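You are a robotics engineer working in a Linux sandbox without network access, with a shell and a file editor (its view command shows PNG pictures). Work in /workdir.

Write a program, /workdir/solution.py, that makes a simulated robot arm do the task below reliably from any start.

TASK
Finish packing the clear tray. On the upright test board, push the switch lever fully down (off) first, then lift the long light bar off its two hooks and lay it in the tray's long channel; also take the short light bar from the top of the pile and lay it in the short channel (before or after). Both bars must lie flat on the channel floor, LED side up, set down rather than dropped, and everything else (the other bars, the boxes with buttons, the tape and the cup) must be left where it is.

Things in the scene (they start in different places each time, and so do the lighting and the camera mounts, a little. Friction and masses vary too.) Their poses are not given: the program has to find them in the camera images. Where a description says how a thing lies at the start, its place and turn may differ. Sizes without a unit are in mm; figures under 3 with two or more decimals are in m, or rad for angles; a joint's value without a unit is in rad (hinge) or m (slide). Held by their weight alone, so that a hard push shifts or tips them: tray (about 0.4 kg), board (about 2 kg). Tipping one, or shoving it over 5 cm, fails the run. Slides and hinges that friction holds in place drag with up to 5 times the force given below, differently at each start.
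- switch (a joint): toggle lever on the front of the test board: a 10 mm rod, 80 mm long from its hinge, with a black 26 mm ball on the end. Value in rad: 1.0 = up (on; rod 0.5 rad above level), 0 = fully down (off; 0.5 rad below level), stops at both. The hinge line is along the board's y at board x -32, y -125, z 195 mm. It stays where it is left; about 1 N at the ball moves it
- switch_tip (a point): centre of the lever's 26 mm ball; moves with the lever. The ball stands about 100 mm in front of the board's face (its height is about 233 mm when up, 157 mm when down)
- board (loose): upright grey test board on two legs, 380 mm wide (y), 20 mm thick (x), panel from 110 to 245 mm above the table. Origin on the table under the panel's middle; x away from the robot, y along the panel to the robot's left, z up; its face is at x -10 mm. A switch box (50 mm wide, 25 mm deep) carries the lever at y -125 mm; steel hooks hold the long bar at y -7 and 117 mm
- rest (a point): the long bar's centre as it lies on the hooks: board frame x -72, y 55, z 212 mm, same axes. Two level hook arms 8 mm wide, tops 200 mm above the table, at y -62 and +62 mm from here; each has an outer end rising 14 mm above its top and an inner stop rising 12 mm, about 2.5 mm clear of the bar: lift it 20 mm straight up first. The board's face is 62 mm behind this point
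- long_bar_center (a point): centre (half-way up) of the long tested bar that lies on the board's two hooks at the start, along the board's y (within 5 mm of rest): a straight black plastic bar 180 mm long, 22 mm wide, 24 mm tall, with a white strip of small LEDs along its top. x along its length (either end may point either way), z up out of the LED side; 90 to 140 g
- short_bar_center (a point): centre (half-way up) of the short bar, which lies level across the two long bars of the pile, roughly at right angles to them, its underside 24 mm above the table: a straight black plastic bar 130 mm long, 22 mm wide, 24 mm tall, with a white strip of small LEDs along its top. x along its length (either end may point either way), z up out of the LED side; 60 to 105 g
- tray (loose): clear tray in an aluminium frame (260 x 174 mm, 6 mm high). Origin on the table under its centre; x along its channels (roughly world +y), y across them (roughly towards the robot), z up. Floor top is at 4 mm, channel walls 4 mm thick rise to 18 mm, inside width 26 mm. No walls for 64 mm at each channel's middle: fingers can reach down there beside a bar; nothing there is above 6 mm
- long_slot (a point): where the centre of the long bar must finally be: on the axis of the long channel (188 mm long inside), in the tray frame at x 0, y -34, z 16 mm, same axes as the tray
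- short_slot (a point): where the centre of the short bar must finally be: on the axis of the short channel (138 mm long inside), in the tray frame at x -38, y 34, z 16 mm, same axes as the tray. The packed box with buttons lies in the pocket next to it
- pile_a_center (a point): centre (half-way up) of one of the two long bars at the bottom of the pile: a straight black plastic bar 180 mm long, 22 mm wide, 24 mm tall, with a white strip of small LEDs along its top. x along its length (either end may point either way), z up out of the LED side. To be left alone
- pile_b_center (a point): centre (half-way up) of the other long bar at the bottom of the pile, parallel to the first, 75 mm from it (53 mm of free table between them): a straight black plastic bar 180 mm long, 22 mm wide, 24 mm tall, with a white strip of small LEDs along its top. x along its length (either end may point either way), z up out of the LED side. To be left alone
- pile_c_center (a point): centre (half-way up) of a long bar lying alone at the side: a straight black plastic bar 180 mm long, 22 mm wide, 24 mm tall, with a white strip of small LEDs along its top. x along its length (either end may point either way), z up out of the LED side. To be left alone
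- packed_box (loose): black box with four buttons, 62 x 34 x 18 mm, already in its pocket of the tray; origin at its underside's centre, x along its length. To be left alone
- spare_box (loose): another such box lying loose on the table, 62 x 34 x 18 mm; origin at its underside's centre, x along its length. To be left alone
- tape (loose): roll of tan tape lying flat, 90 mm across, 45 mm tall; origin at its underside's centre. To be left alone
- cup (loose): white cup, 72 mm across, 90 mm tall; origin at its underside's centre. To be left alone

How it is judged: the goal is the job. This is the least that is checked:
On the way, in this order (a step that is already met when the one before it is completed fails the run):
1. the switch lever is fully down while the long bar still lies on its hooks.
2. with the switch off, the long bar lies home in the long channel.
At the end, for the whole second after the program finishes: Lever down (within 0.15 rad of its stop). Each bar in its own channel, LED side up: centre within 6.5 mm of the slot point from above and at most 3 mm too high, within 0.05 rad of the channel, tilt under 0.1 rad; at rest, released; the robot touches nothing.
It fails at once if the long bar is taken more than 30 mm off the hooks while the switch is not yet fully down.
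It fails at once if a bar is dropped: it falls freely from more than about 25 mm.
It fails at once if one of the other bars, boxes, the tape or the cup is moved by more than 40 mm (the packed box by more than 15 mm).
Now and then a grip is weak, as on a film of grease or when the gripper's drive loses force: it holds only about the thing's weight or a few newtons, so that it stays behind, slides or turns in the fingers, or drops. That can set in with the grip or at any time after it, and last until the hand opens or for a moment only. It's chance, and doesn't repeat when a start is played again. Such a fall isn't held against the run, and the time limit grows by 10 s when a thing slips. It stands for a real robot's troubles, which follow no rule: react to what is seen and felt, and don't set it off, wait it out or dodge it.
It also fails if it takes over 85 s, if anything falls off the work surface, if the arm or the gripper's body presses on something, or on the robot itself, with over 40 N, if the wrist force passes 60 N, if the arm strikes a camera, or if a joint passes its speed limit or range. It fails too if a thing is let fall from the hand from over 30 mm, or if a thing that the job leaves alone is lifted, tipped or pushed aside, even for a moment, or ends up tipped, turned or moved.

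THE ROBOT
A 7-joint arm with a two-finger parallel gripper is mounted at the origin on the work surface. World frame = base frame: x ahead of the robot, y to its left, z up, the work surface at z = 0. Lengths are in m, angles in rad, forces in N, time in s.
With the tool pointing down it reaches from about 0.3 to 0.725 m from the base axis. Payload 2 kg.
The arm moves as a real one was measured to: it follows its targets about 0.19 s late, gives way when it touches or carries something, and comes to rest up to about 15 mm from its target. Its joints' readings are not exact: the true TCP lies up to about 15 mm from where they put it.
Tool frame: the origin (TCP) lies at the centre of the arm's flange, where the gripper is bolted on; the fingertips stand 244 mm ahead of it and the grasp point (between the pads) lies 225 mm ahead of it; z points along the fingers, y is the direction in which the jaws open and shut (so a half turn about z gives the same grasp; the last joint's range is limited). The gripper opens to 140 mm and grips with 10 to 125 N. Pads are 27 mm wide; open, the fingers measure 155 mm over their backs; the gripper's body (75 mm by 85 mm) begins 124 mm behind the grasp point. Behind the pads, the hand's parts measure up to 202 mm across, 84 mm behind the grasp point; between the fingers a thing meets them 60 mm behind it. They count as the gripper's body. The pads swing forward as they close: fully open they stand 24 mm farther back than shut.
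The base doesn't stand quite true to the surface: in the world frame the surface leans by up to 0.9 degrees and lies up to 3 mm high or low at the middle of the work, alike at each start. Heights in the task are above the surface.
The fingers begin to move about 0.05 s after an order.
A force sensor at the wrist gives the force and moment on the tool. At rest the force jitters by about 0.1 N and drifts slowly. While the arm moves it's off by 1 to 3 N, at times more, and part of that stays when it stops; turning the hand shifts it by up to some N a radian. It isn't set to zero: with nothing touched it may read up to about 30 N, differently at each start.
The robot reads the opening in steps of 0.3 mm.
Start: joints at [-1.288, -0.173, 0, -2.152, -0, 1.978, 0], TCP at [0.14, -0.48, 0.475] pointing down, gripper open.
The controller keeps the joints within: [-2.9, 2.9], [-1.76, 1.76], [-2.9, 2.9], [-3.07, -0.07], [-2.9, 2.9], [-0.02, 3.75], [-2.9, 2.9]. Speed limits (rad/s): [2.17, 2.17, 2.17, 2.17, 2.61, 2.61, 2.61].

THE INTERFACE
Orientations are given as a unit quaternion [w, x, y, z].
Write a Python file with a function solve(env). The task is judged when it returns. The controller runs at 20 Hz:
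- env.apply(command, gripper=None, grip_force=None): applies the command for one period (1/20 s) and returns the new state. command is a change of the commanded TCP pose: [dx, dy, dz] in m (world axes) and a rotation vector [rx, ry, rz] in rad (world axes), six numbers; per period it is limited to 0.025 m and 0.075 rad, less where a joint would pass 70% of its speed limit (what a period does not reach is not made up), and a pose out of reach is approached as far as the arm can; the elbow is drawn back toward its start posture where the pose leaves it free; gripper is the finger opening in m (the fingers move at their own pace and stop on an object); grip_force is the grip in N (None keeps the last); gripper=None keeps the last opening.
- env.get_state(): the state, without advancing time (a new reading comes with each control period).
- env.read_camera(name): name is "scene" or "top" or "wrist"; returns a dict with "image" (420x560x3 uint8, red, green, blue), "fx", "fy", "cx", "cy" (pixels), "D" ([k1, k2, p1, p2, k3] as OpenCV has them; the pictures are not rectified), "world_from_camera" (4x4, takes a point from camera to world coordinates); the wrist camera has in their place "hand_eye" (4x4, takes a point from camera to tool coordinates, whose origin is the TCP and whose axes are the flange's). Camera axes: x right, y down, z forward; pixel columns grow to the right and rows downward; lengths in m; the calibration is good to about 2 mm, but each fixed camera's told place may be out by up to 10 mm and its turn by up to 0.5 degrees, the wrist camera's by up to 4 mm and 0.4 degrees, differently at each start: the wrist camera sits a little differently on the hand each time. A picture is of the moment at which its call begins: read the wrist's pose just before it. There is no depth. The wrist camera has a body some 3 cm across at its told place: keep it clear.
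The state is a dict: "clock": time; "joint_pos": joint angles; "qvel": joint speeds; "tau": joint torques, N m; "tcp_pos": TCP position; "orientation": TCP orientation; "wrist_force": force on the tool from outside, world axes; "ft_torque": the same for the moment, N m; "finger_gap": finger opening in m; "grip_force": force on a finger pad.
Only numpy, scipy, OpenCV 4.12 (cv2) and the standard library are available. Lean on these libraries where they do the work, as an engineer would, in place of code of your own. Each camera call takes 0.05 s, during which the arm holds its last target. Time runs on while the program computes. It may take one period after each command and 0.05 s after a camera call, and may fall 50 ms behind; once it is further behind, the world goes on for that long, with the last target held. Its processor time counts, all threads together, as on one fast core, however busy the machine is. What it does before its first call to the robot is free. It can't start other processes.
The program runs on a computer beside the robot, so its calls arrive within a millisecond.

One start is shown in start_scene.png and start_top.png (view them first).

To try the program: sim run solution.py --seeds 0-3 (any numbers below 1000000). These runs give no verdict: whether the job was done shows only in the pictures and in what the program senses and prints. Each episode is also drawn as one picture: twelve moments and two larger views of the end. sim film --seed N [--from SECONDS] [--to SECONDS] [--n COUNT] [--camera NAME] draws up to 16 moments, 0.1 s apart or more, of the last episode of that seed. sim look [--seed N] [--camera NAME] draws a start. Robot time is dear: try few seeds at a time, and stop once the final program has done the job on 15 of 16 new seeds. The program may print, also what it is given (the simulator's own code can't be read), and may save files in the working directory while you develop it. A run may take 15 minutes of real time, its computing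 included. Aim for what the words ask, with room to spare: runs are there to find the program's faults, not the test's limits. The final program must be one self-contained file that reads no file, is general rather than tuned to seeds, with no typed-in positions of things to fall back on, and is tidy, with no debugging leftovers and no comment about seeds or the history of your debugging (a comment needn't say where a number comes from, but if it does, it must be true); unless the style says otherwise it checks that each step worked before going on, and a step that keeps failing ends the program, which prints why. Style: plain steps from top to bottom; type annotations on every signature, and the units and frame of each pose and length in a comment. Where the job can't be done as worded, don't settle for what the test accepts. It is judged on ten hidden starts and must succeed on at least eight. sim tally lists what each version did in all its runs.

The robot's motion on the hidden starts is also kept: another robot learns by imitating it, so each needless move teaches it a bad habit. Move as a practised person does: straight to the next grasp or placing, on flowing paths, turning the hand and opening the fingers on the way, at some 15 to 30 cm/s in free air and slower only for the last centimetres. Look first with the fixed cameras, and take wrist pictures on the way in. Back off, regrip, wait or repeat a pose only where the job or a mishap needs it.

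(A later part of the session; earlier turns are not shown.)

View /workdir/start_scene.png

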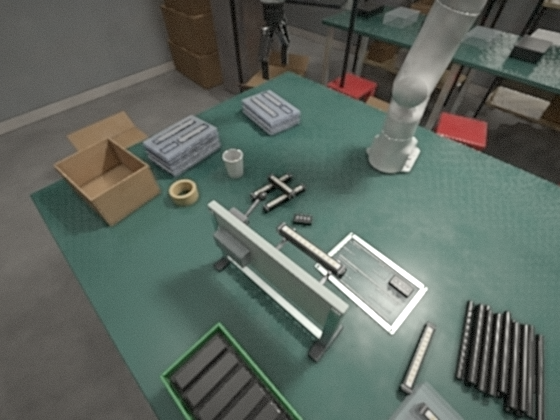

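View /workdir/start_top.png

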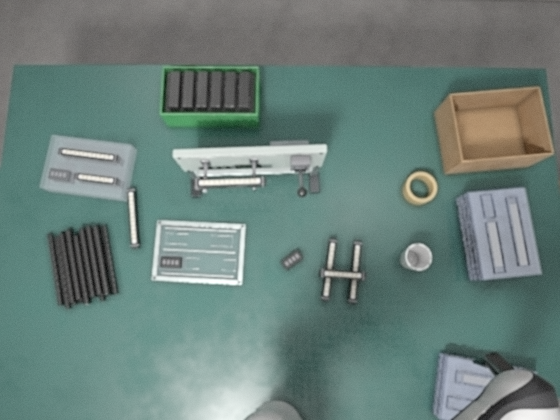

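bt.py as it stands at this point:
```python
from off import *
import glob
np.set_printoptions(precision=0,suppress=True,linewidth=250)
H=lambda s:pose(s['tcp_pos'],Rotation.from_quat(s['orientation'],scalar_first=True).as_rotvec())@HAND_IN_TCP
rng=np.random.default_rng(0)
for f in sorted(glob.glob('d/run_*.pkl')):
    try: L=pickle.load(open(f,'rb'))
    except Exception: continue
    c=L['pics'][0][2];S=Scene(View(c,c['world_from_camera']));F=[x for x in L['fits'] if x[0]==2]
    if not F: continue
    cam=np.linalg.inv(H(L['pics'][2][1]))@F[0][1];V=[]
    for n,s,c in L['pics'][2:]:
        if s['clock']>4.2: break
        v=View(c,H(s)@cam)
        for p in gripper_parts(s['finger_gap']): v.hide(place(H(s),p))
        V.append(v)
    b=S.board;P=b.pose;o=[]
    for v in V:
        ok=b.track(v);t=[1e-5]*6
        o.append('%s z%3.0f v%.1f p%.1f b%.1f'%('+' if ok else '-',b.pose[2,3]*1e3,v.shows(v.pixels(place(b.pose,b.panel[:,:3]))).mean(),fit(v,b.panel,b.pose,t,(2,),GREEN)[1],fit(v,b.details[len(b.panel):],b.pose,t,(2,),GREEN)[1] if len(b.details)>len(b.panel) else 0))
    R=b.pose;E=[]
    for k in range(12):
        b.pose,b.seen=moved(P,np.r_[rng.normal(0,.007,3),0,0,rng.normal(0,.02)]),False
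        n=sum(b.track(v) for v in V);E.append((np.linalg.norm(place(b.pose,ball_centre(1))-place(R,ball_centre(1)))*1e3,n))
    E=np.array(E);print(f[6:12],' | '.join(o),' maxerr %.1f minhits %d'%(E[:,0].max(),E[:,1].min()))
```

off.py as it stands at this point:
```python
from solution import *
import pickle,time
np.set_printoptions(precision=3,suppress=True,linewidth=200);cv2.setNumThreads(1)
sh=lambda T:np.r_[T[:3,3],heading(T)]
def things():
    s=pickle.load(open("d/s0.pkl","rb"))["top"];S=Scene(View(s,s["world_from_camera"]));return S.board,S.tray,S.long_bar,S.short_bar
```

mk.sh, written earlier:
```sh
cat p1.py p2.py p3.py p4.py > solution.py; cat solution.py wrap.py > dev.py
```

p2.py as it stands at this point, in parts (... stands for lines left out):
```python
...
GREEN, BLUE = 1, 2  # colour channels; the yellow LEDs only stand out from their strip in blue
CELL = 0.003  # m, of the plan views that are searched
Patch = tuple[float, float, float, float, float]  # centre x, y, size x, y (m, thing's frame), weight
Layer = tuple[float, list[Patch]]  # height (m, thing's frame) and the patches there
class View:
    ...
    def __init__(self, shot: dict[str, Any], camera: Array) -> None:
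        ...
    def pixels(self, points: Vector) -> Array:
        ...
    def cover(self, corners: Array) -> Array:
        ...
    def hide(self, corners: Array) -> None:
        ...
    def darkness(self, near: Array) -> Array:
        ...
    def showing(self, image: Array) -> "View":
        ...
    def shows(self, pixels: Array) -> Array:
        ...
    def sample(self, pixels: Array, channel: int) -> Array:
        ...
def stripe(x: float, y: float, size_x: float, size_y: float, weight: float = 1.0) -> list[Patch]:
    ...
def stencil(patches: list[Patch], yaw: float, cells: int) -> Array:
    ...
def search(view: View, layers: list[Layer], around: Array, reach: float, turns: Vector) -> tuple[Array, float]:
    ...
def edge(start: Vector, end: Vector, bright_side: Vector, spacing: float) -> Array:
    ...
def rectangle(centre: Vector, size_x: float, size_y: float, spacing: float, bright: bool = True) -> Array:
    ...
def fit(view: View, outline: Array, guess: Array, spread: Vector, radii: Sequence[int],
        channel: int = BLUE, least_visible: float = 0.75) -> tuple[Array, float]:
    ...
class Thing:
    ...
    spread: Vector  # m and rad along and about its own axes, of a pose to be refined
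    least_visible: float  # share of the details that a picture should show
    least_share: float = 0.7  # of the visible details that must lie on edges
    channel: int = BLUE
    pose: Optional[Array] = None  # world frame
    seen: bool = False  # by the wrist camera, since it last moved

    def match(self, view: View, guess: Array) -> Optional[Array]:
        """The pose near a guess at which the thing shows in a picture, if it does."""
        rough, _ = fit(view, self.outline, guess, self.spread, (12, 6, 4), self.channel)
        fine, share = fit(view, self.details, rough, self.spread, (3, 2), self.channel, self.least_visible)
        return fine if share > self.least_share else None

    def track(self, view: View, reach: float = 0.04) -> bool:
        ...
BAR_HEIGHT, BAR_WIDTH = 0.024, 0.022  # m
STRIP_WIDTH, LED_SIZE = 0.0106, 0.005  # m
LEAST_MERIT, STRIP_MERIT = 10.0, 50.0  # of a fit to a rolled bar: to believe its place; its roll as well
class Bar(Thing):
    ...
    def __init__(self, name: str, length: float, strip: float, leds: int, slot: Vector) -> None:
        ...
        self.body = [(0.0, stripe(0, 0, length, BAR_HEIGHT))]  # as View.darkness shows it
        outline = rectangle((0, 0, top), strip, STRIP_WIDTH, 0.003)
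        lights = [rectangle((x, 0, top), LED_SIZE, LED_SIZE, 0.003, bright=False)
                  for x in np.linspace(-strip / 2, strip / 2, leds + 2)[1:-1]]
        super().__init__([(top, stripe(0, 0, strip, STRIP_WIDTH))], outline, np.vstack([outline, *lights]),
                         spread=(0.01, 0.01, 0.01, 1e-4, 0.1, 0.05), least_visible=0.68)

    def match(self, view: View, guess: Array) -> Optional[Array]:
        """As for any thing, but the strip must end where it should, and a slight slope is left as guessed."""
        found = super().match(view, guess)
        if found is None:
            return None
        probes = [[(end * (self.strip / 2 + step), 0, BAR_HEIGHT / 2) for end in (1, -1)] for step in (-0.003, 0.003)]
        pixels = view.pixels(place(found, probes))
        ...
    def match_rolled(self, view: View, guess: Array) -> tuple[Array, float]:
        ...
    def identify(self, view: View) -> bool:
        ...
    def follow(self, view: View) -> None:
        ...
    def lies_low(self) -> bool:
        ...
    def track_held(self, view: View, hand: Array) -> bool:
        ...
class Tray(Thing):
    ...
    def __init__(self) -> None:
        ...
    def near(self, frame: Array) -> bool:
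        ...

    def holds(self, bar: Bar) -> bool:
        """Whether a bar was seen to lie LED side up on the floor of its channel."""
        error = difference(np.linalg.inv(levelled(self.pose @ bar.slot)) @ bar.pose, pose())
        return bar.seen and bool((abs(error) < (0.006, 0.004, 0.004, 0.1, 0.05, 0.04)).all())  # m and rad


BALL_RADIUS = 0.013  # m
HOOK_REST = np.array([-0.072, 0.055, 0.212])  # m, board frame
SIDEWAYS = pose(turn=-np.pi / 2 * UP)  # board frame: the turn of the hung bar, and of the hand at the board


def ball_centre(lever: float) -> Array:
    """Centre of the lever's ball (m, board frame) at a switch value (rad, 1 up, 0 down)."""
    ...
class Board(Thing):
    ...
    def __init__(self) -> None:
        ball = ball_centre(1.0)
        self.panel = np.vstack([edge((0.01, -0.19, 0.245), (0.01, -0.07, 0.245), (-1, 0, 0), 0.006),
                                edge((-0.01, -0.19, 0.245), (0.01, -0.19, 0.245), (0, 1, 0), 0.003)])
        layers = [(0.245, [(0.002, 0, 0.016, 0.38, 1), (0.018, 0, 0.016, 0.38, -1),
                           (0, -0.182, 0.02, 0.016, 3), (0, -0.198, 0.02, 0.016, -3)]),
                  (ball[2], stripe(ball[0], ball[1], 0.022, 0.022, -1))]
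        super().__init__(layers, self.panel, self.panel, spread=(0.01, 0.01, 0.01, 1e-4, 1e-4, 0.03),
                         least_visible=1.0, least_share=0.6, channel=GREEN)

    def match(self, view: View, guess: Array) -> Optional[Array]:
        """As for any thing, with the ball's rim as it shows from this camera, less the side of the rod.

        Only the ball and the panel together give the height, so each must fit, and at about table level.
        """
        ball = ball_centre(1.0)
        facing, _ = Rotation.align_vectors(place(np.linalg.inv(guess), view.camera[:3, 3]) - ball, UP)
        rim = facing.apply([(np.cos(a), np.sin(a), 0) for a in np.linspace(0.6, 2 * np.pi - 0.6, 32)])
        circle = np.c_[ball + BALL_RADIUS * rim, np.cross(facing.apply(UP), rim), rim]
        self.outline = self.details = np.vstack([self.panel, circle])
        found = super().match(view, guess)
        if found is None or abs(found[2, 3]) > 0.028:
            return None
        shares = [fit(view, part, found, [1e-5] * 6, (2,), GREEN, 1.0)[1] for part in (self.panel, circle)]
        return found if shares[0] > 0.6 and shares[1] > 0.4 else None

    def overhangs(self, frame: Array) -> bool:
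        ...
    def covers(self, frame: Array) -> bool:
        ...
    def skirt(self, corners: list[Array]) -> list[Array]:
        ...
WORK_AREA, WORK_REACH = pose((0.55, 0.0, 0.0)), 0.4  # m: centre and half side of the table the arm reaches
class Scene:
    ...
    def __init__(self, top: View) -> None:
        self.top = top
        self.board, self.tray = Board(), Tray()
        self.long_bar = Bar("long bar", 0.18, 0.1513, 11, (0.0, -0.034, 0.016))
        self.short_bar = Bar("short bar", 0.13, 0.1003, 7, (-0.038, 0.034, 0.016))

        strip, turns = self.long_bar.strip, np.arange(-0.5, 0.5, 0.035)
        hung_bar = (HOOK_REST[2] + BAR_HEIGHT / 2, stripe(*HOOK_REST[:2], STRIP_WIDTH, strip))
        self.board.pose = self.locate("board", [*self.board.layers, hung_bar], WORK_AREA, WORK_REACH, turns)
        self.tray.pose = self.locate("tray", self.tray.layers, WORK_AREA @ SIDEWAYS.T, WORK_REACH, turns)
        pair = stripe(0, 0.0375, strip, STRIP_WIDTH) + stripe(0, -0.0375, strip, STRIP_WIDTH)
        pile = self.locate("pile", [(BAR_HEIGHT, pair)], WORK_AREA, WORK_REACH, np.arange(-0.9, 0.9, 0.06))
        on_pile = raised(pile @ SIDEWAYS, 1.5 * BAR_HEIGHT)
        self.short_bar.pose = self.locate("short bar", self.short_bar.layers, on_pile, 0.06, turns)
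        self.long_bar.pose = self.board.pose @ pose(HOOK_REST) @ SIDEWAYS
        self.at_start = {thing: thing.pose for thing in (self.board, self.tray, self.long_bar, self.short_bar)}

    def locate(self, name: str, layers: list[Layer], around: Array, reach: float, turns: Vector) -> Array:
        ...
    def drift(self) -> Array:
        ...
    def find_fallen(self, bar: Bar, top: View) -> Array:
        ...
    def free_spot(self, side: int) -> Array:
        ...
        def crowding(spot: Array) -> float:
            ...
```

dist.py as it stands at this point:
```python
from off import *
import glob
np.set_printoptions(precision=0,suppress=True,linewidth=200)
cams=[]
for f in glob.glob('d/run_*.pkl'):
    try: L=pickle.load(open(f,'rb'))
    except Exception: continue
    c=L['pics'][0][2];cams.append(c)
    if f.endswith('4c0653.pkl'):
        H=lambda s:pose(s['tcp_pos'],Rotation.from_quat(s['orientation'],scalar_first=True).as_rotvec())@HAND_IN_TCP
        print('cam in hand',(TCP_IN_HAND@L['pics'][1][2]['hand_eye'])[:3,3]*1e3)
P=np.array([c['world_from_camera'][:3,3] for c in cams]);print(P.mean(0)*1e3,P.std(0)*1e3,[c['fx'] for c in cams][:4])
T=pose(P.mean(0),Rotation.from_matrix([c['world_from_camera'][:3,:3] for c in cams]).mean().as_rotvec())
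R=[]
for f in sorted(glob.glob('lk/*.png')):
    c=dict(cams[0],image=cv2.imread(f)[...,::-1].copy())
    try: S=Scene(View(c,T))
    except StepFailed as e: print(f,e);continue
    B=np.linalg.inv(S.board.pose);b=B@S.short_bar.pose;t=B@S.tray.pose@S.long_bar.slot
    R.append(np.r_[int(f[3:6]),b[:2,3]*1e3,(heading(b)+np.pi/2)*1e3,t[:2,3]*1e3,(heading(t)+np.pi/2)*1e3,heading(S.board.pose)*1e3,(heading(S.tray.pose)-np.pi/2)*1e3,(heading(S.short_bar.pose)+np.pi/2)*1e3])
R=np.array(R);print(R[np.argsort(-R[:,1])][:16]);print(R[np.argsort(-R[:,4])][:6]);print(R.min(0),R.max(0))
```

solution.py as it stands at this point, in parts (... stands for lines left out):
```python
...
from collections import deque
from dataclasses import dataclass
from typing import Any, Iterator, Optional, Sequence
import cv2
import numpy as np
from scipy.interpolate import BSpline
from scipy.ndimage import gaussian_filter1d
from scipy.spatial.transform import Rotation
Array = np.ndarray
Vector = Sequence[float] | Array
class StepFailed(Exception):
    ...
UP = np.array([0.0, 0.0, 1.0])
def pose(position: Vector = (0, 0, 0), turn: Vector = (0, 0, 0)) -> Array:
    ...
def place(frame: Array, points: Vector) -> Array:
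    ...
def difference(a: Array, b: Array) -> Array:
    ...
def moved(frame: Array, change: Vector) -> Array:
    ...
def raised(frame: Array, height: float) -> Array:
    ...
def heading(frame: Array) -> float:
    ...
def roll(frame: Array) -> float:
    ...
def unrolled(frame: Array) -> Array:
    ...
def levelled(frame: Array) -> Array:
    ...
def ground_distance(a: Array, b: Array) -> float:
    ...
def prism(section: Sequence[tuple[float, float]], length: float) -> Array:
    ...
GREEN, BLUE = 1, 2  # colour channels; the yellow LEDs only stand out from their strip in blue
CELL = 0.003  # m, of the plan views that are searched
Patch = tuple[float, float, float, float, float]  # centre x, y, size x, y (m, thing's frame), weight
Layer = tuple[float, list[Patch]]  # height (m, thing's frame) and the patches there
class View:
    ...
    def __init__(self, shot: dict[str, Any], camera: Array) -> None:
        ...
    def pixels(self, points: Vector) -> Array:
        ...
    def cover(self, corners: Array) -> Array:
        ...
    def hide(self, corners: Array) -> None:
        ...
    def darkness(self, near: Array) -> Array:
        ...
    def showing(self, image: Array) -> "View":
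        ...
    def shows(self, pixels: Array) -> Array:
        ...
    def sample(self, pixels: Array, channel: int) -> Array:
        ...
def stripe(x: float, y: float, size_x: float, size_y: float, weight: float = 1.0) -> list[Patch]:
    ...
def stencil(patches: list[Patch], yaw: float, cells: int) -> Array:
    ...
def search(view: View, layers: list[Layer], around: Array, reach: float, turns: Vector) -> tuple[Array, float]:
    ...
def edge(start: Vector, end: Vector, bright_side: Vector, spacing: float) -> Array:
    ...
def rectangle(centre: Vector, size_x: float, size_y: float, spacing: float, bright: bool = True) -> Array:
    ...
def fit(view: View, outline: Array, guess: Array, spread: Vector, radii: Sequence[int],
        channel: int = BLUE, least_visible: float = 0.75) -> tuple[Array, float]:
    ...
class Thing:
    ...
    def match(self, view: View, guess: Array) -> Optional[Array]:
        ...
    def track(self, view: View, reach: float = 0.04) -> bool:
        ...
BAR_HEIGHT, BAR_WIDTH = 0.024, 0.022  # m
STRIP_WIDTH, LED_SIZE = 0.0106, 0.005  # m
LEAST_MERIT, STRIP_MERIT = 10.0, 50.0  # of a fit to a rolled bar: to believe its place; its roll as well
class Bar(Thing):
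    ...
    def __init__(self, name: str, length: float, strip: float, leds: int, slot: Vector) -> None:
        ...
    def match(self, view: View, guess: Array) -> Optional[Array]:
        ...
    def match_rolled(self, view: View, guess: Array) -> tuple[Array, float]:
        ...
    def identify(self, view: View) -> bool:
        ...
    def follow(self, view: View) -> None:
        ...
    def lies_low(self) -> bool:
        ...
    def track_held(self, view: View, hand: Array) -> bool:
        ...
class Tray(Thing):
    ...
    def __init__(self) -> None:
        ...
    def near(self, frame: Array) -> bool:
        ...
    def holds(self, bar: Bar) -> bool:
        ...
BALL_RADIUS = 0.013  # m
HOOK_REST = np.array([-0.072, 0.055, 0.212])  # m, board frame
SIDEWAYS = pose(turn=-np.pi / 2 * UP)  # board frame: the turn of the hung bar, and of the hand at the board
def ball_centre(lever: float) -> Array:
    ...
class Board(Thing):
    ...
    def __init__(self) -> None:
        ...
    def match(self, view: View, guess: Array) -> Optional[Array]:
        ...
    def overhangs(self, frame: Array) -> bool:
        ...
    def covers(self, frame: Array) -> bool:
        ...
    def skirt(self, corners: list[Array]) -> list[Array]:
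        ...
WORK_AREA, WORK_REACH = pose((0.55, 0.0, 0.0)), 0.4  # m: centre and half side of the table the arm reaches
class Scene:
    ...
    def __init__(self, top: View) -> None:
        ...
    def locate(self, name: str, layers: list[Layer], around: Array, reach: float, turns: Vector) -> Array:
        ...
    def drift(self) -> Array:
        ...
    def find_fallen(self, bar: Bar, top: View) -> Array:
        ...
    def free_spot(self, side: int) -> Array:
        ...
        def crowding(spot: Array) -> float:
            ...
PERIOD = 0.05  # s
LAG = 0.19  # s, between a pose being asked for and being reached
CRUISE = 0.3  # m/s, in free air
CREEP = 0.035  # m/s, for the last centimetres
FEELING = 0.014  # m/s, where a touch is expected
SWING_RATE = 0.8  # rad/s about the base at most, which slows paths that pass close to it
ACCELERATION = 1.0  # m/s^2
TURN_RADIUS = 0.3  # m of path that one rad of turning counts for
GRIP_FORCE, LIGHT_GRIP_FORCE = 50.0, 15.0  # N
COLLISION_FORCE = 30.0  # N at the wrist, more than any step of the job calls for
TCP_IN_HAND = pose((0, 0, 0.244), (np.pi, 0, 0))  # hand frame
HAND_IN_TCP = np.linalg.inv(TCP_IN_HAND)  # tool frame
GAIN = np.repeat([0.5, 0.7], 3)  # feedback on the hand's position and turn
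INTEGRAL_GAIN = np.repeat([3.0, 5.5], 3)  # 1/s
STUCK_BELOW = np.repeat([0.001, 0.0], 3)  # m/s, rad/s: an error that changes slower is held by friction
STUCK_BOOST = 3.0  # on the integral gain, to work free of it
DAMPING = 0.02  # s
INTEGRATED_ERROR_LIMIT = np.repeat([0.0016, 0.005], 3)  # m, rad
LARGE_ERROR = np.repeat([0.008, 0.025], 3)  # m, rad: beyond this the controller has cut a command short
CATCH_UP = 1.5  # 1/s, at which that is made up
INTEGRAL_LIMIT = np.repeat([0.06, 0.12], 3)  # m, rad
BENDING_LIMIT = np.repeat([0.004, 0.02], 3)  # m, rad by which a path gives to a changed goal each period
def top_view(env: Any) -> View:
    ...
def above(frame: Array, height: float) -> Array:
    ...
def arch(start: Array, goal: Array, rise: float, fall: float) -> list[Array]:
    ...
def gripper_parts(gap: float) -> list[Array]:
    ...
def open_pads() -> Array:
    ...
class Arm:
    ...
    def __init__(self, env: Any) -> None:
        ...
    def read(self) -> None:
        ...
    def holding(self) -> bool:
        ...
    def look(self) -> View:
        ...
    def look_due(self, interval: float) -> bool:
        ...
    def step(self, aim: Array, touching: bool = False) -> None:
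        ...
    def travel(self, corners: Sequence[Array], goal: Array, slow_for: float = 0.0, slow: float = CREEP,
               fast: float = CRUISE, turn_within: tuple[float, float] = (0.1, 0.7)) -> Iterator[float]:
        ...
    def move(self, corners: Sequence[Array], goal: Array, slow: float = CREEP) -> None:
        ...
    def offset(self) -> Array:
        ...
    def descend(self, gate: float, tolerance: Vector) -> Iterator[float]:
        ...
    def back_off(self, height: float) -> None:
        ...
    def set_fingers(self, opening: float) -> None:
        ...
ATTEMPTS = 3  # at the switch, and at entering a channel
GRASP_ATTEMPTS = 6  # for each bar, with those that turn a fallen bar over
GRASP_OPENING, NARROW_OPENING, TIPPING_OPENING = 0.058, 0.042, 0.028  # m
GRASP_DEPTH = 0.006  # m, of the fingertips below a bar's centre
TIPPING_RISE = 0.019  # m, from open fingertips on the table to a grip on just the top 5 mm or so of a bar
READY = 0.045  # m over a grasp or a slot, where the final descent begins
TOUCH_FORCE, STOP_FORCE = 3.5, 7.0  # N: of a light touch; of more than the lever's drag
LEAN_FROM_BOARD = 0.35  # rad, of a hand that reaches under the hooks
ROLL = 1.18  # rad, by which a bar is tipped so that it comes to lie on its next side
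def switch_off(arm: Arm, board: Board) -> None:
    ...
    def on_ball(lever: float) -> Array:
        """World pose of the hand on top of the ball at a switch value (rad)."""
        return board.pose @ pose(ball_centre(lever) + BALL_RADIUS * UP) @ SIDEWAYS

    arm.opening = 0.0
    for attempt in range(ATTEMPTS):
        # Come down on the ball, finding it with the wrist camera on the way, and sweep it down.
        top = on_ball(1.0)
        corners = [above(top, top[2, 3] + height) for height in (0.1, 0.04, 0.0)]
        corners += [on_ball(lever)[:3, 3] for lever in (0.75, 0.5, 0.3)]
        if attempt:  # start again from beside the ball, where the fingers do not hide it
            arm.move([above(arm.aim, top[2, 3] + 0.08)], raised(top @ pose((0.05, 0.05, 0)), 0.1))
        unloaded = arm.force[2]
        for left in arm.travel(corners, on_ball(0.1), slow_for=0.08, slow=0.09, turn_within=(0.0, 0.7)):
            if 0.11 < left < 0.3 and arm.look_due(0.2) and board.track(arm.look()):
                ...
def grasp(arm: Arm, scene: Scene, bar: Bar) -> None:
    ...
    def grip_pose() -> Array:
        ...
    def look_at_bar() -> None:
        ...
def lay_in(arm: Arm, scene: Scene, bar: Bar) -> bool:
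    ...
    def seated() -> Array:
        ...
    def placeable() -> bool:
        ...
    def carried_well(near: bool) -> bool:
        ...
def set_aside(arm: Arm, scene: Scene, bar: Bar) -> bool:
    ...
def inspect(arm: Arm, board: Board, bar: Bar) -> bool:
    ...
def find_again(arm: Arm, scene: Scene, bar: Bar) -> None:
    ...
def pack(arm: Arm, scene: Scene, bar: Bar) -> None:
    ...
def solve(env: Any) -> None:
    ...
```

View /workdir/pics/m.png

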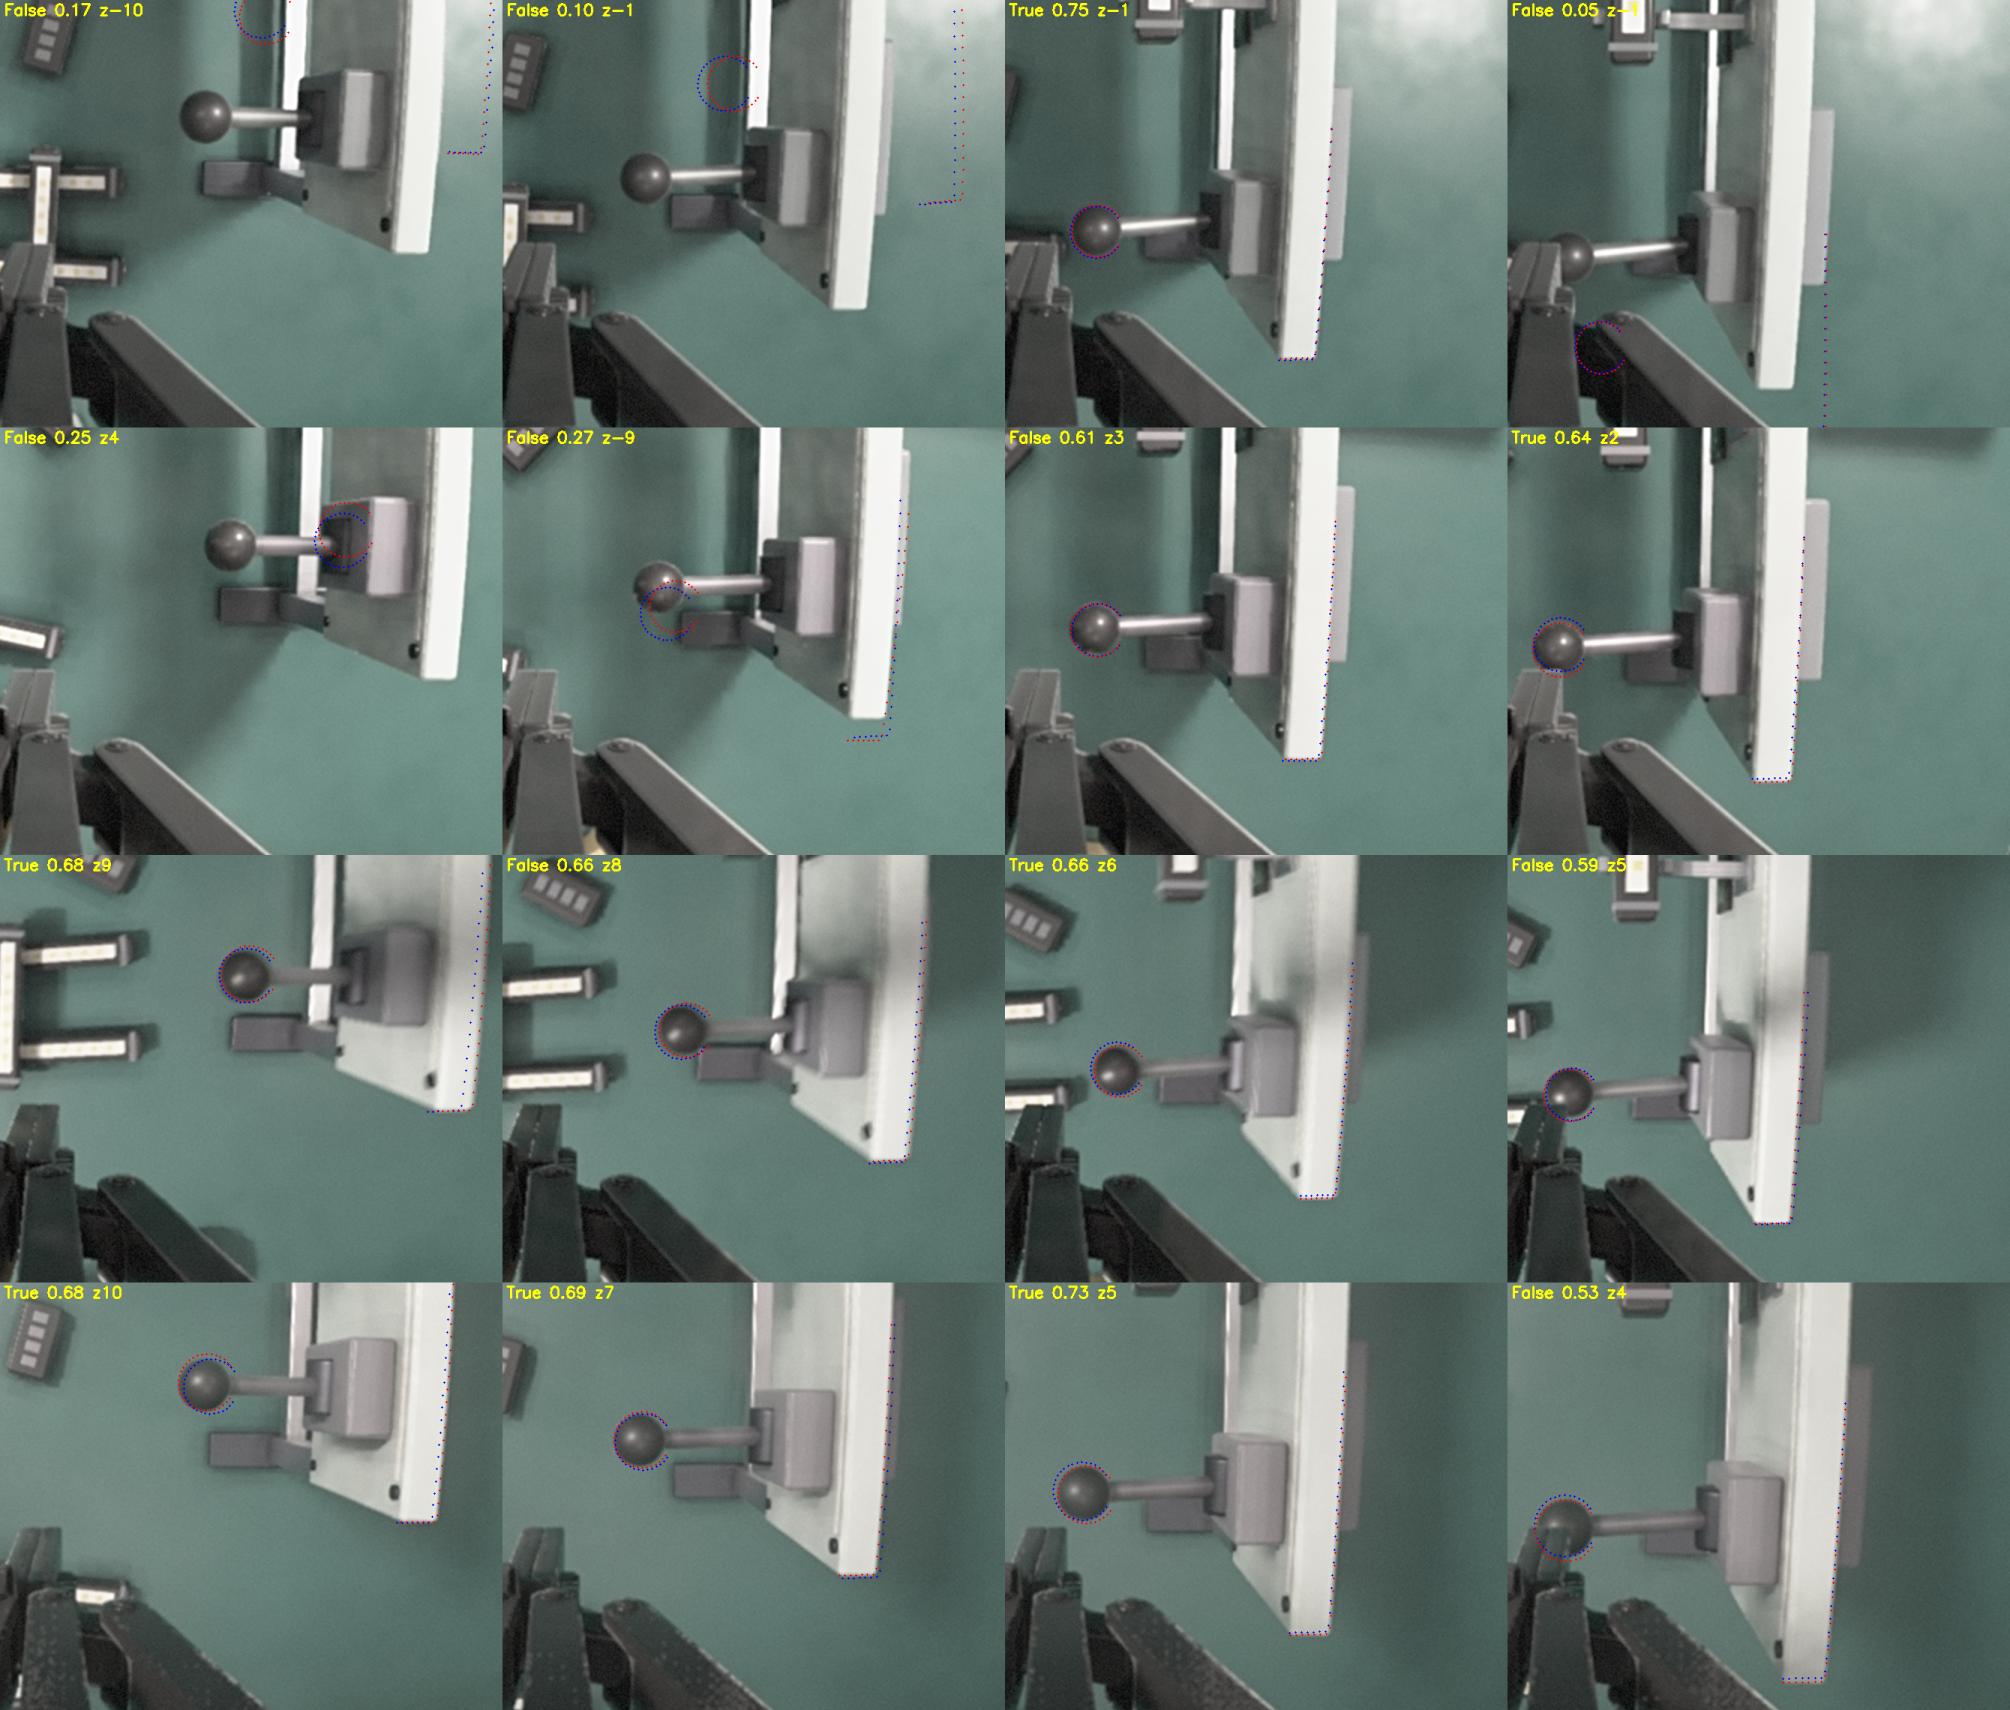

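```bash
cd /workdir && python3 - <<'E'
s=open('p2.py').read()
a=s.index("        ball = ball_centre(1.0)\n        self.panel");b=s.index('''    def match(self, view: View, guess: Array) -> Optional[Array]:
        """As for any thing, with the ball''')
s=s[:a]+'''        self.panel = np.vstack([edge((0.01, -0.19, 0.245), (0.01, -0.07, 0.245), (-1, 0, 0), 0.006),
                                edge((-0.01, -0.19, 0.245), (0.01, -0.19, 0.245), (0, 1, 0), 0.003)])
        super().__init__(self.looks(0.1), self.panel, self.panel, spread=(0.01, 0.01, 0.01, 1e-4, 1e-4, 0.03),
                         least_visible=1.0, least_share=0.6, channel=GREEN)

    @staticmethod
    def looks(length: float) -> list[Layer]:
        """Layers that respond to the ball, and to a length (m) of the panel's top from its switch end."""
        ball, middle = ball_centre(1.0), length / 2 - 0.19  # m, board frame
        return [(0.245, [(0.002, middle, 0.016, length, 1), (0.018, middle, 0.016, length, -1),
                         (0, -0.182, 0.02, 0.016, 3), (0, -0.198, 0.02, 0.016, -3)]),
                (ball[2], stripe(ball[0], ball[1], 0.022, 0.022, -1))]

'''+s[b:]
s=s.replace("[*self.board.layers, hung_bar]","[*Board.looks(0.38), hung_bar]")
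s=s.replace("ball + BALL_RADIUS * rim,","ball + RIM_RADIUS * rim,")
s=s.replace("BALL_RADIUS = 0.013  # m","BALL_RADIUS, RIM_RADIUS = 0.013, 0.0122  # m: of the lever's ball; of its rim as it shows in pictures")
open('p2.py','w').write(s)
E
sh mk.sh; rm d/run_7b73e1.pkl.x 2>/dev/null; for r in 0.0118 0.0122; do sed -i "s/^BALL_RADIUS, RIM_RADIUS = 0.013, [0-9.]*/BALL_RADIUS, RIM_RADIUS = 0.013, $r/" p2.py; sh mk.sh; echo $r; python3 bt.py; done
```

```text
0.0118
0cb79e - z  0 v0.0 p0.0 b0.0 | - z  0 v0.7 p0.0 b0.0 | + z 12 v1.0 p0.8 b1.0 | + z 10 v1.0 p1.0 b1.0 | + z  7 v1.0 p1.0 b1.0 | + z  5 v0.7 p0.9 b0.8  maxerr 0.0 minhits 4
34ae43 - z  0 v0.0 p0.0 b0.2 | - z  0 v0.4 p0.0 b0.1 | - z  0 v1.0 p0.0 b0.0 | + z  3 v1.0 p1.0 b1.0 | + z  2 v1.0 p1.0 b1.0 | - z  2 v0.7 p0.9 b0.3  maxerr 0.0 minhits 2
4c0653 - z  0 v0.0 p0.0 b0.1 | - z  0 v0.3 p0.0 b0.1 | + z 11 v1.0 p1.0 b1.0 | + z  9 v1.0 p1.0 b1.0 | + z  7 v1.0 p1.0 b0.9 | + z  6 v0.7 p1.0 b0.7  maxerr 0.0 minhits 3
5b344a - z  0 v0.0 p0.0 b0.2 | - z  0 v0.2 p0.0 b0.0 | + z  6 v1.0 p1.0 b1.0 | + z  4 v0.9 p1.0 b0.7 | - z  4 v0.7 p0.9 b0.2  maxerr 0.0 minhits 2
7b73e1 - z  0 v0.0 p0.0 b0.0 | - z  0 v0.0 p0.0 b0.0 | - z  0 v0.0 p0.0 b0.0 | - z  0 v0.0 p0.0 b0.0 | - z  0 v0.0 p0.0 b0.0 | - z  0 v0.0 p0.0 b0.0  maxerr 27.2 minhits 0
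82fab2 - z  0 v0.0 p0.0 b0.1 | - z  0 v0.2 p0.0 b0.0 | + z 10 v1.0 p1.0 b1.0 | + z  9 v1.0 p1.0 b1.0 | + z  8 v1.0 p1.0 b1.0 | + z  6 v0.8 p1.0 b0.9  maxerr 0.0 minhits 4
902816 - z  0 v0.0 p0.0 b0.2 | - z  0 v0.0 p0.0 b0.3 | - z  0 v1.0 p0.0 b0.2 | + z  7 v1.0 p1.0 b1.0 | + z  6 v1.0 p1.0 b0.9 | + z  6 v0.9 p1.0 b1.0  maxerr 12.0 minhits 0
a00f04 - z  0 v0.0 p0.0 b0.2 | - z  0 v0.1 p0.0 b0.1 | + z  8 v1.0 p1.0 b1.0 | + z  6 v0.8 p1.0 b1.0 | + z  4 v0.7 p0.9 b0.8  maxerr 0.1 minhits 3
ac42bd - z  0 v0.0 p0.0 b0.1 | - z  0 v0.0 p0.0 b0.1 | + z  5 v1.0 p1.0 b0.9 | + z  4 v1.0 p1.0 b0.8 | + z  3 v0.9 p1.0 b0.7 | + z  1 v0.7 p0.9 b0.7  maxerr 0.0 minhits 4
c45420 - z  0 v0.0 p0.0 b0.0 | - z  0 v0.2 p0.0 b0.0 | + z 11 v1.0 p0.9 b0.8 | + z  9 v1.0 p1.0 b1.0 | + z  8 v1.0 p1.0 b1.0 | + z  5 v0.7 p0.9 b0.9  maxerr 36.7 minhits 0
c8adea - z  0 v0.0 p0.0 b0.1 | - z  0 v0.1 p0.0 b0.0 | + z 12 v1.0 p0.9 b0.9 | + z 12 v1.0 p0.9 b0.8 | + z 10 v1.0 p1.0 b0.8 | + z  6 v0.8 p1.0 b0.9  maxerr 0.0 minhits 4
c95884 - z  0 v0.0 p0.0 b0.1 | - z  0 v0.0 p0.0 b0.0 | + z 12 v1.0 p0.7 b1.0 | + z 11 v1.0 p1.0 b1.0 | + z  9 v1.0 p1.0 b1.0 | + z  8 v0.7 p0.9 b0.9  maxerr 0.0 minhits 4
e759e1 - z  0 v0.0 p0.0 b0.2 | - z  0 v0.1 p0.0 b0.1 | + z 12 v1.0 p1.0 b1.0 | + z 10 v1.0 p1.0 b1.0 | + z  9 v1.0 p1.0 b1.0 | + z  8 v0.7 p0.9 b0.9  maxerr 0.0 minhits 3
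f4ea8f - z  0 v0.0 p0.0 b0.2 | - z  0 v0.0 p0.0 b0.2 | + z  5 v1.0 p1.0 b0.8 | + z  4 v1.0 p1.0 b0.7 | + z  4 v1.0 p1.0 b0.7 | + z  2 v0.7 p0.9 b0.7  maxerr 0.1 minhits 4
fb9d56 - z  0 v0.0 p0.0 b0.1 | - z  0 v0.7 p0.6 b0.0 | + z 11 v1.0 p0.7 b0.9 | + z 10 v1.0 p1.0 b1.0 | + z  9 v1.0 p1.0 b1.0 | + z  7 v0.7 p1.0 b0.8  maxerr 0.0 minhits 2
fc7266 - z  0 v0.0 p0.0 b0.1 | - z  0 v0.1 p0.0 b0.1 | + z 12 v1.0 p1.0 b1.0 | + z 10 v1.0 p1.0 b1.0 | + z  9 v1.0 p1.0 b1.0 | + z  6 v0.7 p0.9 b1.0  maxerr 0.0 minhits 4
0.0122
0cb79e - z  0 v0.0 p0.0 b0.0 | - z  0 v0.7 p0.0 b0.0 | + z 11 v1.0 p0.9 b0.8 | + z  9 v1.0 p1.0 b0.8 | + z  7 v1.0 p1.0 b1.0 | + z  5 v0.7 p0.9 b0.8  maxerr 0.0 minhits 4
34ae43 - z  0 v0.0 p0.0 b0.1 | - z  0 v0.4 p0.0 b0.1 | - z  0 v1.0 p0.0 b0.1 | + z  2 v1.0 p1.0 b1.0 | + z  1 v1.0 p1.0 b1.0 | - z  1 v0.7 p0.9 b0.5  maxerr 0.0 minhits 2
4c0653 - z  0 v0.0 p0.0 b0.1 | - z  0 v0.3 p0.0 b0.0 | + z 11 v1.0 p1.0 b1.0 | + z  8 v1.0 p1.0 b1.0 | + z  7 v1.0 p1.0 b0.9 | + z  6 v0.7 p1.0 b0.9  maxerr 0.0 minhits 3
5b344a - z  0 v0.0 p0.0 b0.1 | - z  0 v0.2 p0.0 b0.0 | + z  5 v1.0 p1.0 b1.0 | + z  3 v0.9 p0.9 b1.0 | + z  1 v0.7 p1.0 b0.8  maxerr 0.0 minhits 3
7b73e1 - z  0 v0.0 p0.0 b0.0 | - z  0 v0.0 p0.0 b0.0 | - z  0 v0.0 p0.0 b0.0 | - z  0 v0.0 p0.0 b0.0 | - z  0 v0.0 p0.0 b0.0 | - z  0 v0.0 p0.0 b0.0  maxerr 27.2 minhits 0
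82fab2 - z  0 v0.0 p0.0 b0.1 | - z  0 v0.2 p0.0 b0.1 | + z  9 v1.0 p1.0 b0.7 | + z  8 v1.0 p1.0 b0.9 | + z  7 v1.0 p1.0 b1.0 | + z  6 v0.8 p1.0 b0.9  maxerr 0.0 minhits 4
902816 - z  0 v0.0 p0.0 b0.2 | - z  0 v0.0 p0.0 b0.2 | - z  0 v1.0 p0.0 b0.2 | + z  6 v1.0 p1.0 b0.7 | + z  5 v1.0 p1.0 b0.6 | + z  5 v0.9 p1.0 b0.8  maxerr 0.0 minhits 1
a00f04 - z  0 v0.0 p0.0 b0.2 | - z  0 v0.1 p0.0 b0.0 | + z  7 v1.0 p1.0 b1.0 | + z  6 v0.8 p1.0 b1.0 | + z  4 v0.7 p0.9 b0.7  maxerr 0.0 minhits 3
ac42bd - z  0 v0.0 p0.0 b0.1 | - z  0 v0.0 p0.0 b0.0 | + z  4 v1.0 p1.0 b1.0 | + z  3 v1.0 p1.0 b1.0 | + z  2 v0.9 p1.0 b1.0 | + z  1 v0.7 p0.9 b0.8  maxerr 0.0 minhits 4
c45420 - z  0 v0.0 p0.0 b0.1 | - z  0 v0.2 p0.0 b0.0 | + z 10 v1.0 p1.0 b0.5 | + z  8 v1.0 p1.0 b0.8 | + z  7 v1.0 p1.0 b0.8 | + z  5 v0.7 p0.9 b0.9  maxerr 36.7 minhits 0
c8adea - z  0 v0.0 p0.0 b0.1 | - z  0 v0.1 p0.0 b0.0 | + z 11 v1.0 p0.9 b0.6 | + z 10 v1.0 p1.0 b0.7 | + z  9 v1.0 p1.0 b0.7 | + z  6 v0.8 p1.0 b0.8  maxerr 0.1 minhits 4
c95884 - z  0 v0.0 p0.0 b0.1 | - z  0 v0.0 p0.0 b0.0 | + z 11 v1.0 p0.8 b0.7 | + z 10 v1.0 p1.0 b0.8 | + z  8 v1.0 p1.0 b0.9 | + z  8 v0.7 p0.9 b0.8  maxerr 0.0 minhits 4
e759e1 - z  0 v0.0 p0.0 b0.2 | - z  0 v0.1 p0.0 b0.1 | + z 11 v1.0 p1.0 b0.6 | + z  9 v1.0 p1.0 b0.8 | + z  8 v1.0 p1.0 b0.8 | + z  7 v0.7 p0.9 b0.8  maxerr 0.0 minhits 3
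f4ea8f - z  0 v0.0 p0.0 b0.1 | - z  0 v0.0 p0.0 b0.2 | + z  4 v1.0 p1.0 b0.8 | + z  3 v1.0 p1.0 b1.0 | + z  3 v1.0 p1.0 b1.0 | + z  2 v0.7 p0.9 b0.8  maxerr 0.0 minhits 4
fb9d56 - z  0 v0.0 p0.0 b0.1 | - z  0 v0.7 p0.6 b0.0 | + z 11 v1.0 p0.9 b0.6 | + z 10 v1.0 p1.0 b0.7 | + z  8 v1.0 p1.0 b0.8 | + z  7 v0.7 p1.0 b0.8  maxerr 0.0 minhits 2
fc7266 - z  0 v0.0 p0.0 b0.2 | - z  0 v0.1 p0.0 b0.1 | + z 11 v1.0 p1.0 b0.7 | + z  9 v1.0 p1.0 b0.8 | + z  8 v1.0 p1.0 b1.0 | + z  6 v0.7 p0.9 b1.0  maxerr 0.0 minhits 4
```

```bash
cd /workdir && sed -i "s/^BALL_RADIUS, RIM_RADIUS = 0.013, [0-9.]*/BALL_RADIUS, RIM_RADIUS = 0.013, 0.012/" p2.py; sh mk.sh; cat > dr.py <<'E'
from off import *
import glob
np.set_printoptions(precision=0,suppress=True,linewidth=250)
for f in sorted(glob.glob('d/run_*.pkl')):
    try: L=pickle.load(open(f,'rb'))
    except Exception: continue
    c=L['pics'][0][2];S=Scene(View(c,c['world_from_camera']));o=[]
    for t,n in((S.board,59),(S.tray,len(S.tray.details)),(S.short_bar,len(S.short_bar.details))):
        F=[x[4] for x in L['fits'] if len(x[2])==n and x[5]>(.6 if n==59 else .75) and x[6]==(3,2)]
        o.append(difference(F[0 if t is S.short_bar else -1],t.pose)[[0,1,2,5]]*1e3 if F else None)
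    print(f[6:12],*o)
E
python3 dr.py
```

```text
0cb79e [ 13. -12. -90.   8.] None None
34ae43 [  7. -12.  -1.   1.] [ 9.  2. -1. -7.] [ 4. -7.  4.  1.]
4c0653 [ 15. -16.   5.   0.] [ 20.  -6.   1. -17.] [ 12.  -0.   5. -23.]
5b344a [ 13. -22.   1.  14.] [ 14. -15.  -1.  -7.] None
7b73e1 None None [ 3. -8.  5. -7.]
82fab2 [ 3. -9.  5. -0.] [ 9. -1.  0. -7.] [  8. -10.   3.   7.]
902816 [ 1. 11.  2. 13.] [14.  6. -1.  0.] [ 3. -2.  3.  8.]
a00f04 [-3. -8.  3.  8.] [ 1. -5. -1. 12.] None
ac42bd [ -5. -15.   0.  -3.] None None
c45420 [14. -5.  6. 12.] [ 19.   5.  -0. -12.] [ 13.  -3.   6. -12.]
c8adea [18. -9.  6.  7.] [21. -1. -0.  9.] [ 17.  -5.   4. -25.]
c95884 [ 5. -6.  6. -7.] [ 9. -3. -0. 17.] [  7. -11.   3.  -3.]
e759e1 [  3. -14.   7.  -6.] [  6.  -7.   1. -13.] [  6. -11.   5. -11.]
f4ea8f [  4. -11.   1. -18.] [ 5.  0.  0. -4.] [-0. -8.  2.  8.]
fb9d56 [-4. -8.  6. 11.] [-4. -4.  0. 11.] [ -7. -13.   3.  -1.]
fc7266 [ 12. -11.   6.   1.] [12. -2. -0. 17.] [ 14. -10.   7.  -0.]
```

```bash
cd /workdir && cat > bt2.py <<'E'
from off import *
import glob
np.set_printoptions(precision=0,suppress=True,linewidth=250)
H=lambda s:pose(s['tcp_pos'],Rotation.from_quat(s['orientation'],scalar_first=True).as_rotvec())@HAND_IN_TCP
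rng=np.random.default_rng(0);tot=[]
for f in sorted(glob.glob('d/run_*.pkl')):
    if '7b73e1' in f: continue
    try: L=pickle.load(open(f,'rb'))
    except Exception: continue
    c=L['pics'][0][2];S=Scene(View(c,c['world_from_camera']));F=[x for x in L['fits'] if x[0]==2]
    cam=np.linalg.inv(H(L['pics'][2][1]))@F[0][1];V=[]
    for n,s,c in L['pics'][2:]:
        if s['clock']>4.2: break
        v=View(c,H(s)@cam)
        for p in gripper_parts(s['finger_gap']): v.hide(place(H(s),p))
        V.append(v)
    b=S.board;P=b.pose
    for v in V: b.track(v)
    R=b.pose;o=[]
    for k in range(16):
        d=np.r_[rng.uniform(-.025,.025,2),rng.uniform(-.012,.008),0,0,rng.normal(0,.015)]
        b.pose,b.seen=moved(R,d),False
        n=sum(b.track(v) for v in V);e=np.linalg.norm(place(b.pose,ball_centre(1))-place(R,ball_centre(1)))*1e3;o.append(n);tot.append(n)
        if n<1 or e>3: print('   ',d*1e3,e,[difference(search(v,b.layers,moved(R,d),.04,np.linspace(-.16,.16,9))[0],R)[[0,1,5]]*1e3 for v in V[2:]])
    print(f[6:12],o)
print(np.bincount(tot))
E
python3 bt2.py
```

```text
0cb79e [4, 4, 4, 4, 4, 4, 4, 4, 4, 4, 4, 4, 4, 4, 4, 4]
34ae43 [2, 3, 2, 2, 3, 2, 2, 2, 2, 3, 3, 3, 3, 3, 3, 3]
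4c0653 [4, 4, 4, 4, 4, 4, 4, 4, 4, 4, 4, 4, 4, 4, 4, 4]
5b344a [3, 3, 3, 3, 3, 3, 3, 3, 3, 3, 3, 3, 3, 3, 3, 3]
82fab2 [4, 4, 4, 4, 4, 4, 4, 4, 4, 4, 4, 4, 4, 4, 4, 4]
902816 [4, 1, 4, 1, 3, 4, 2, 4, 2, 4, 4, 4, 4, 4, 4, 4]
a00f04 [3, 3, 3, 3, 3, 3, 3, 3, 3, 3, 3, 3, 3, 3, 3, 3]
ac42bd [4, 4, 4, 4, 4, 4, 4, 4, 4, 4, 4, 4, 4, 4, 4, 4]
c45420 [4, 4, 4, 4, 4, 4, 4, 4, 4, 4, 4, 4, 4, 4, 4, 4]
c8adea [4, 4, 4, 4, 4, 4, 4, 4, 4, 4, 4, 4, 4, 4, 4, 4]
c95884 [4, 4, 4, 4, 4, 4, 4, 4, 4, 4, 4, 4, 4, 4, 4, 4]
e759e1 [4, 4, 4, 4, 4, 4, 4, 4, 4, 4, 4, 4, 4, 4, 4, 4]
f4ea8f [4, 4, 4, 4, 4, 4, 4, 4, 4, 4, 4, 4, 4, 4, 4, 4]
fb9d56 [4, 4, 4, 4, 4, 4, 4, 4, 4, 4, 4, 4, 4, 4, 4, 4]
fc7266 [4, 4, 4, 4, 4, 4, 4, 4, 4, 4, 4, 4, 4, 4, 4, 4]
[  0   2   9  42 187]
```

```bash
cd /workdir && sed -i 's/board.track(arm.look()):/board.track(arm.look(), 0.05):/' p4.py && sh mk.sh && python3 bt.py | awk '{print $1,$(NF-2),$NF}' | tr '\n' ';'; awk 'length>120{print FILENAME":"NR": "length}' solution.py; md5sum solution.py; sim run solution.py --seeds 300 && sim run solution.py --seeds 400-403
```

```text
0cb79e 0.0 4;34ae43 0.0 2;4c0653 0.0 3;5b344a 0.0 3;7b73e1 27.2 0;82fab2 0.0 4;902816 0.0 1;a00f04 0.0 3;ac42bd 0.0 4;c45420 36.7 0;c8adea 0.0 4;c95884 0.0 4;e759e1 0.0 3;f4ea8f 0.0 4;fb9d56 0.0 2;fc7266 0.0 4;33bf0bbcc60fc44d94cd2025e2f6a3ba  solution.py
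seed 300: ran (25.72 s, 0.23 s of it while the program computed)
  peaks (forces smoothed over 0.04 s; joint_speed as a share of its limit): {'wrist_N': 12.58, 'joint_speed': 0.38}
  printed:
    done: the switch is off and both bars lie in their channels
seed 300 drawn, picture: /workdir/pics/film_62_300.png
1 run
seed 400: ran (26.03 s, 0.23 s of it while the program computed)
  peaks (forces smoothed over 0.04 s; joint_speed as a share of its limit): {'wrist_N': 11.2, 'joint_speed': 0.42}
  printed:
    done: the switch is off and both bars lie in their channels
seed 401: ran (24.83 s, 0.23 s of it while the program computed)
  peaks (forces smoothed over 0.04 s; joint_speed as a share of its limit): {'wrist_N': 10.53, 'joint_speed': 0.35}
  printed:
    done: the switch is off and both bars lie in their channels
seed 402: ran (24.64 s, 0.24 s of it while the program computed)
  peaks (forces smoothed over 0.04 s; joint_speed as a share of its limit): {'wrist_N': 11.5, 'joint_speed': 0.39}
  printed:
    done: the switch is off and both bars lie in their channels
seed 403: ran (29.35 s, 0.25 s of it while the program computed)
  peaks (forces smoothed over 0.04 s; joint_speed as a share of its limit): {'wrist_N': 12.65, 'joint_speed': 0.49}
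  printed:
    the short bar is not in its channel: trying again
    done: the switch is off and both bars lie in their channels
seed 400 drawn, picture: /workdir/pics/film_66_400.png
seed 401 drawn, picture: /workdir/pics/film_66_401.png
seed 402 drawn, picture: /workdir/pics/film_66_402.png
seed 403 drawn, picture: /workdir/pics/film_66_403.png
4 run
```

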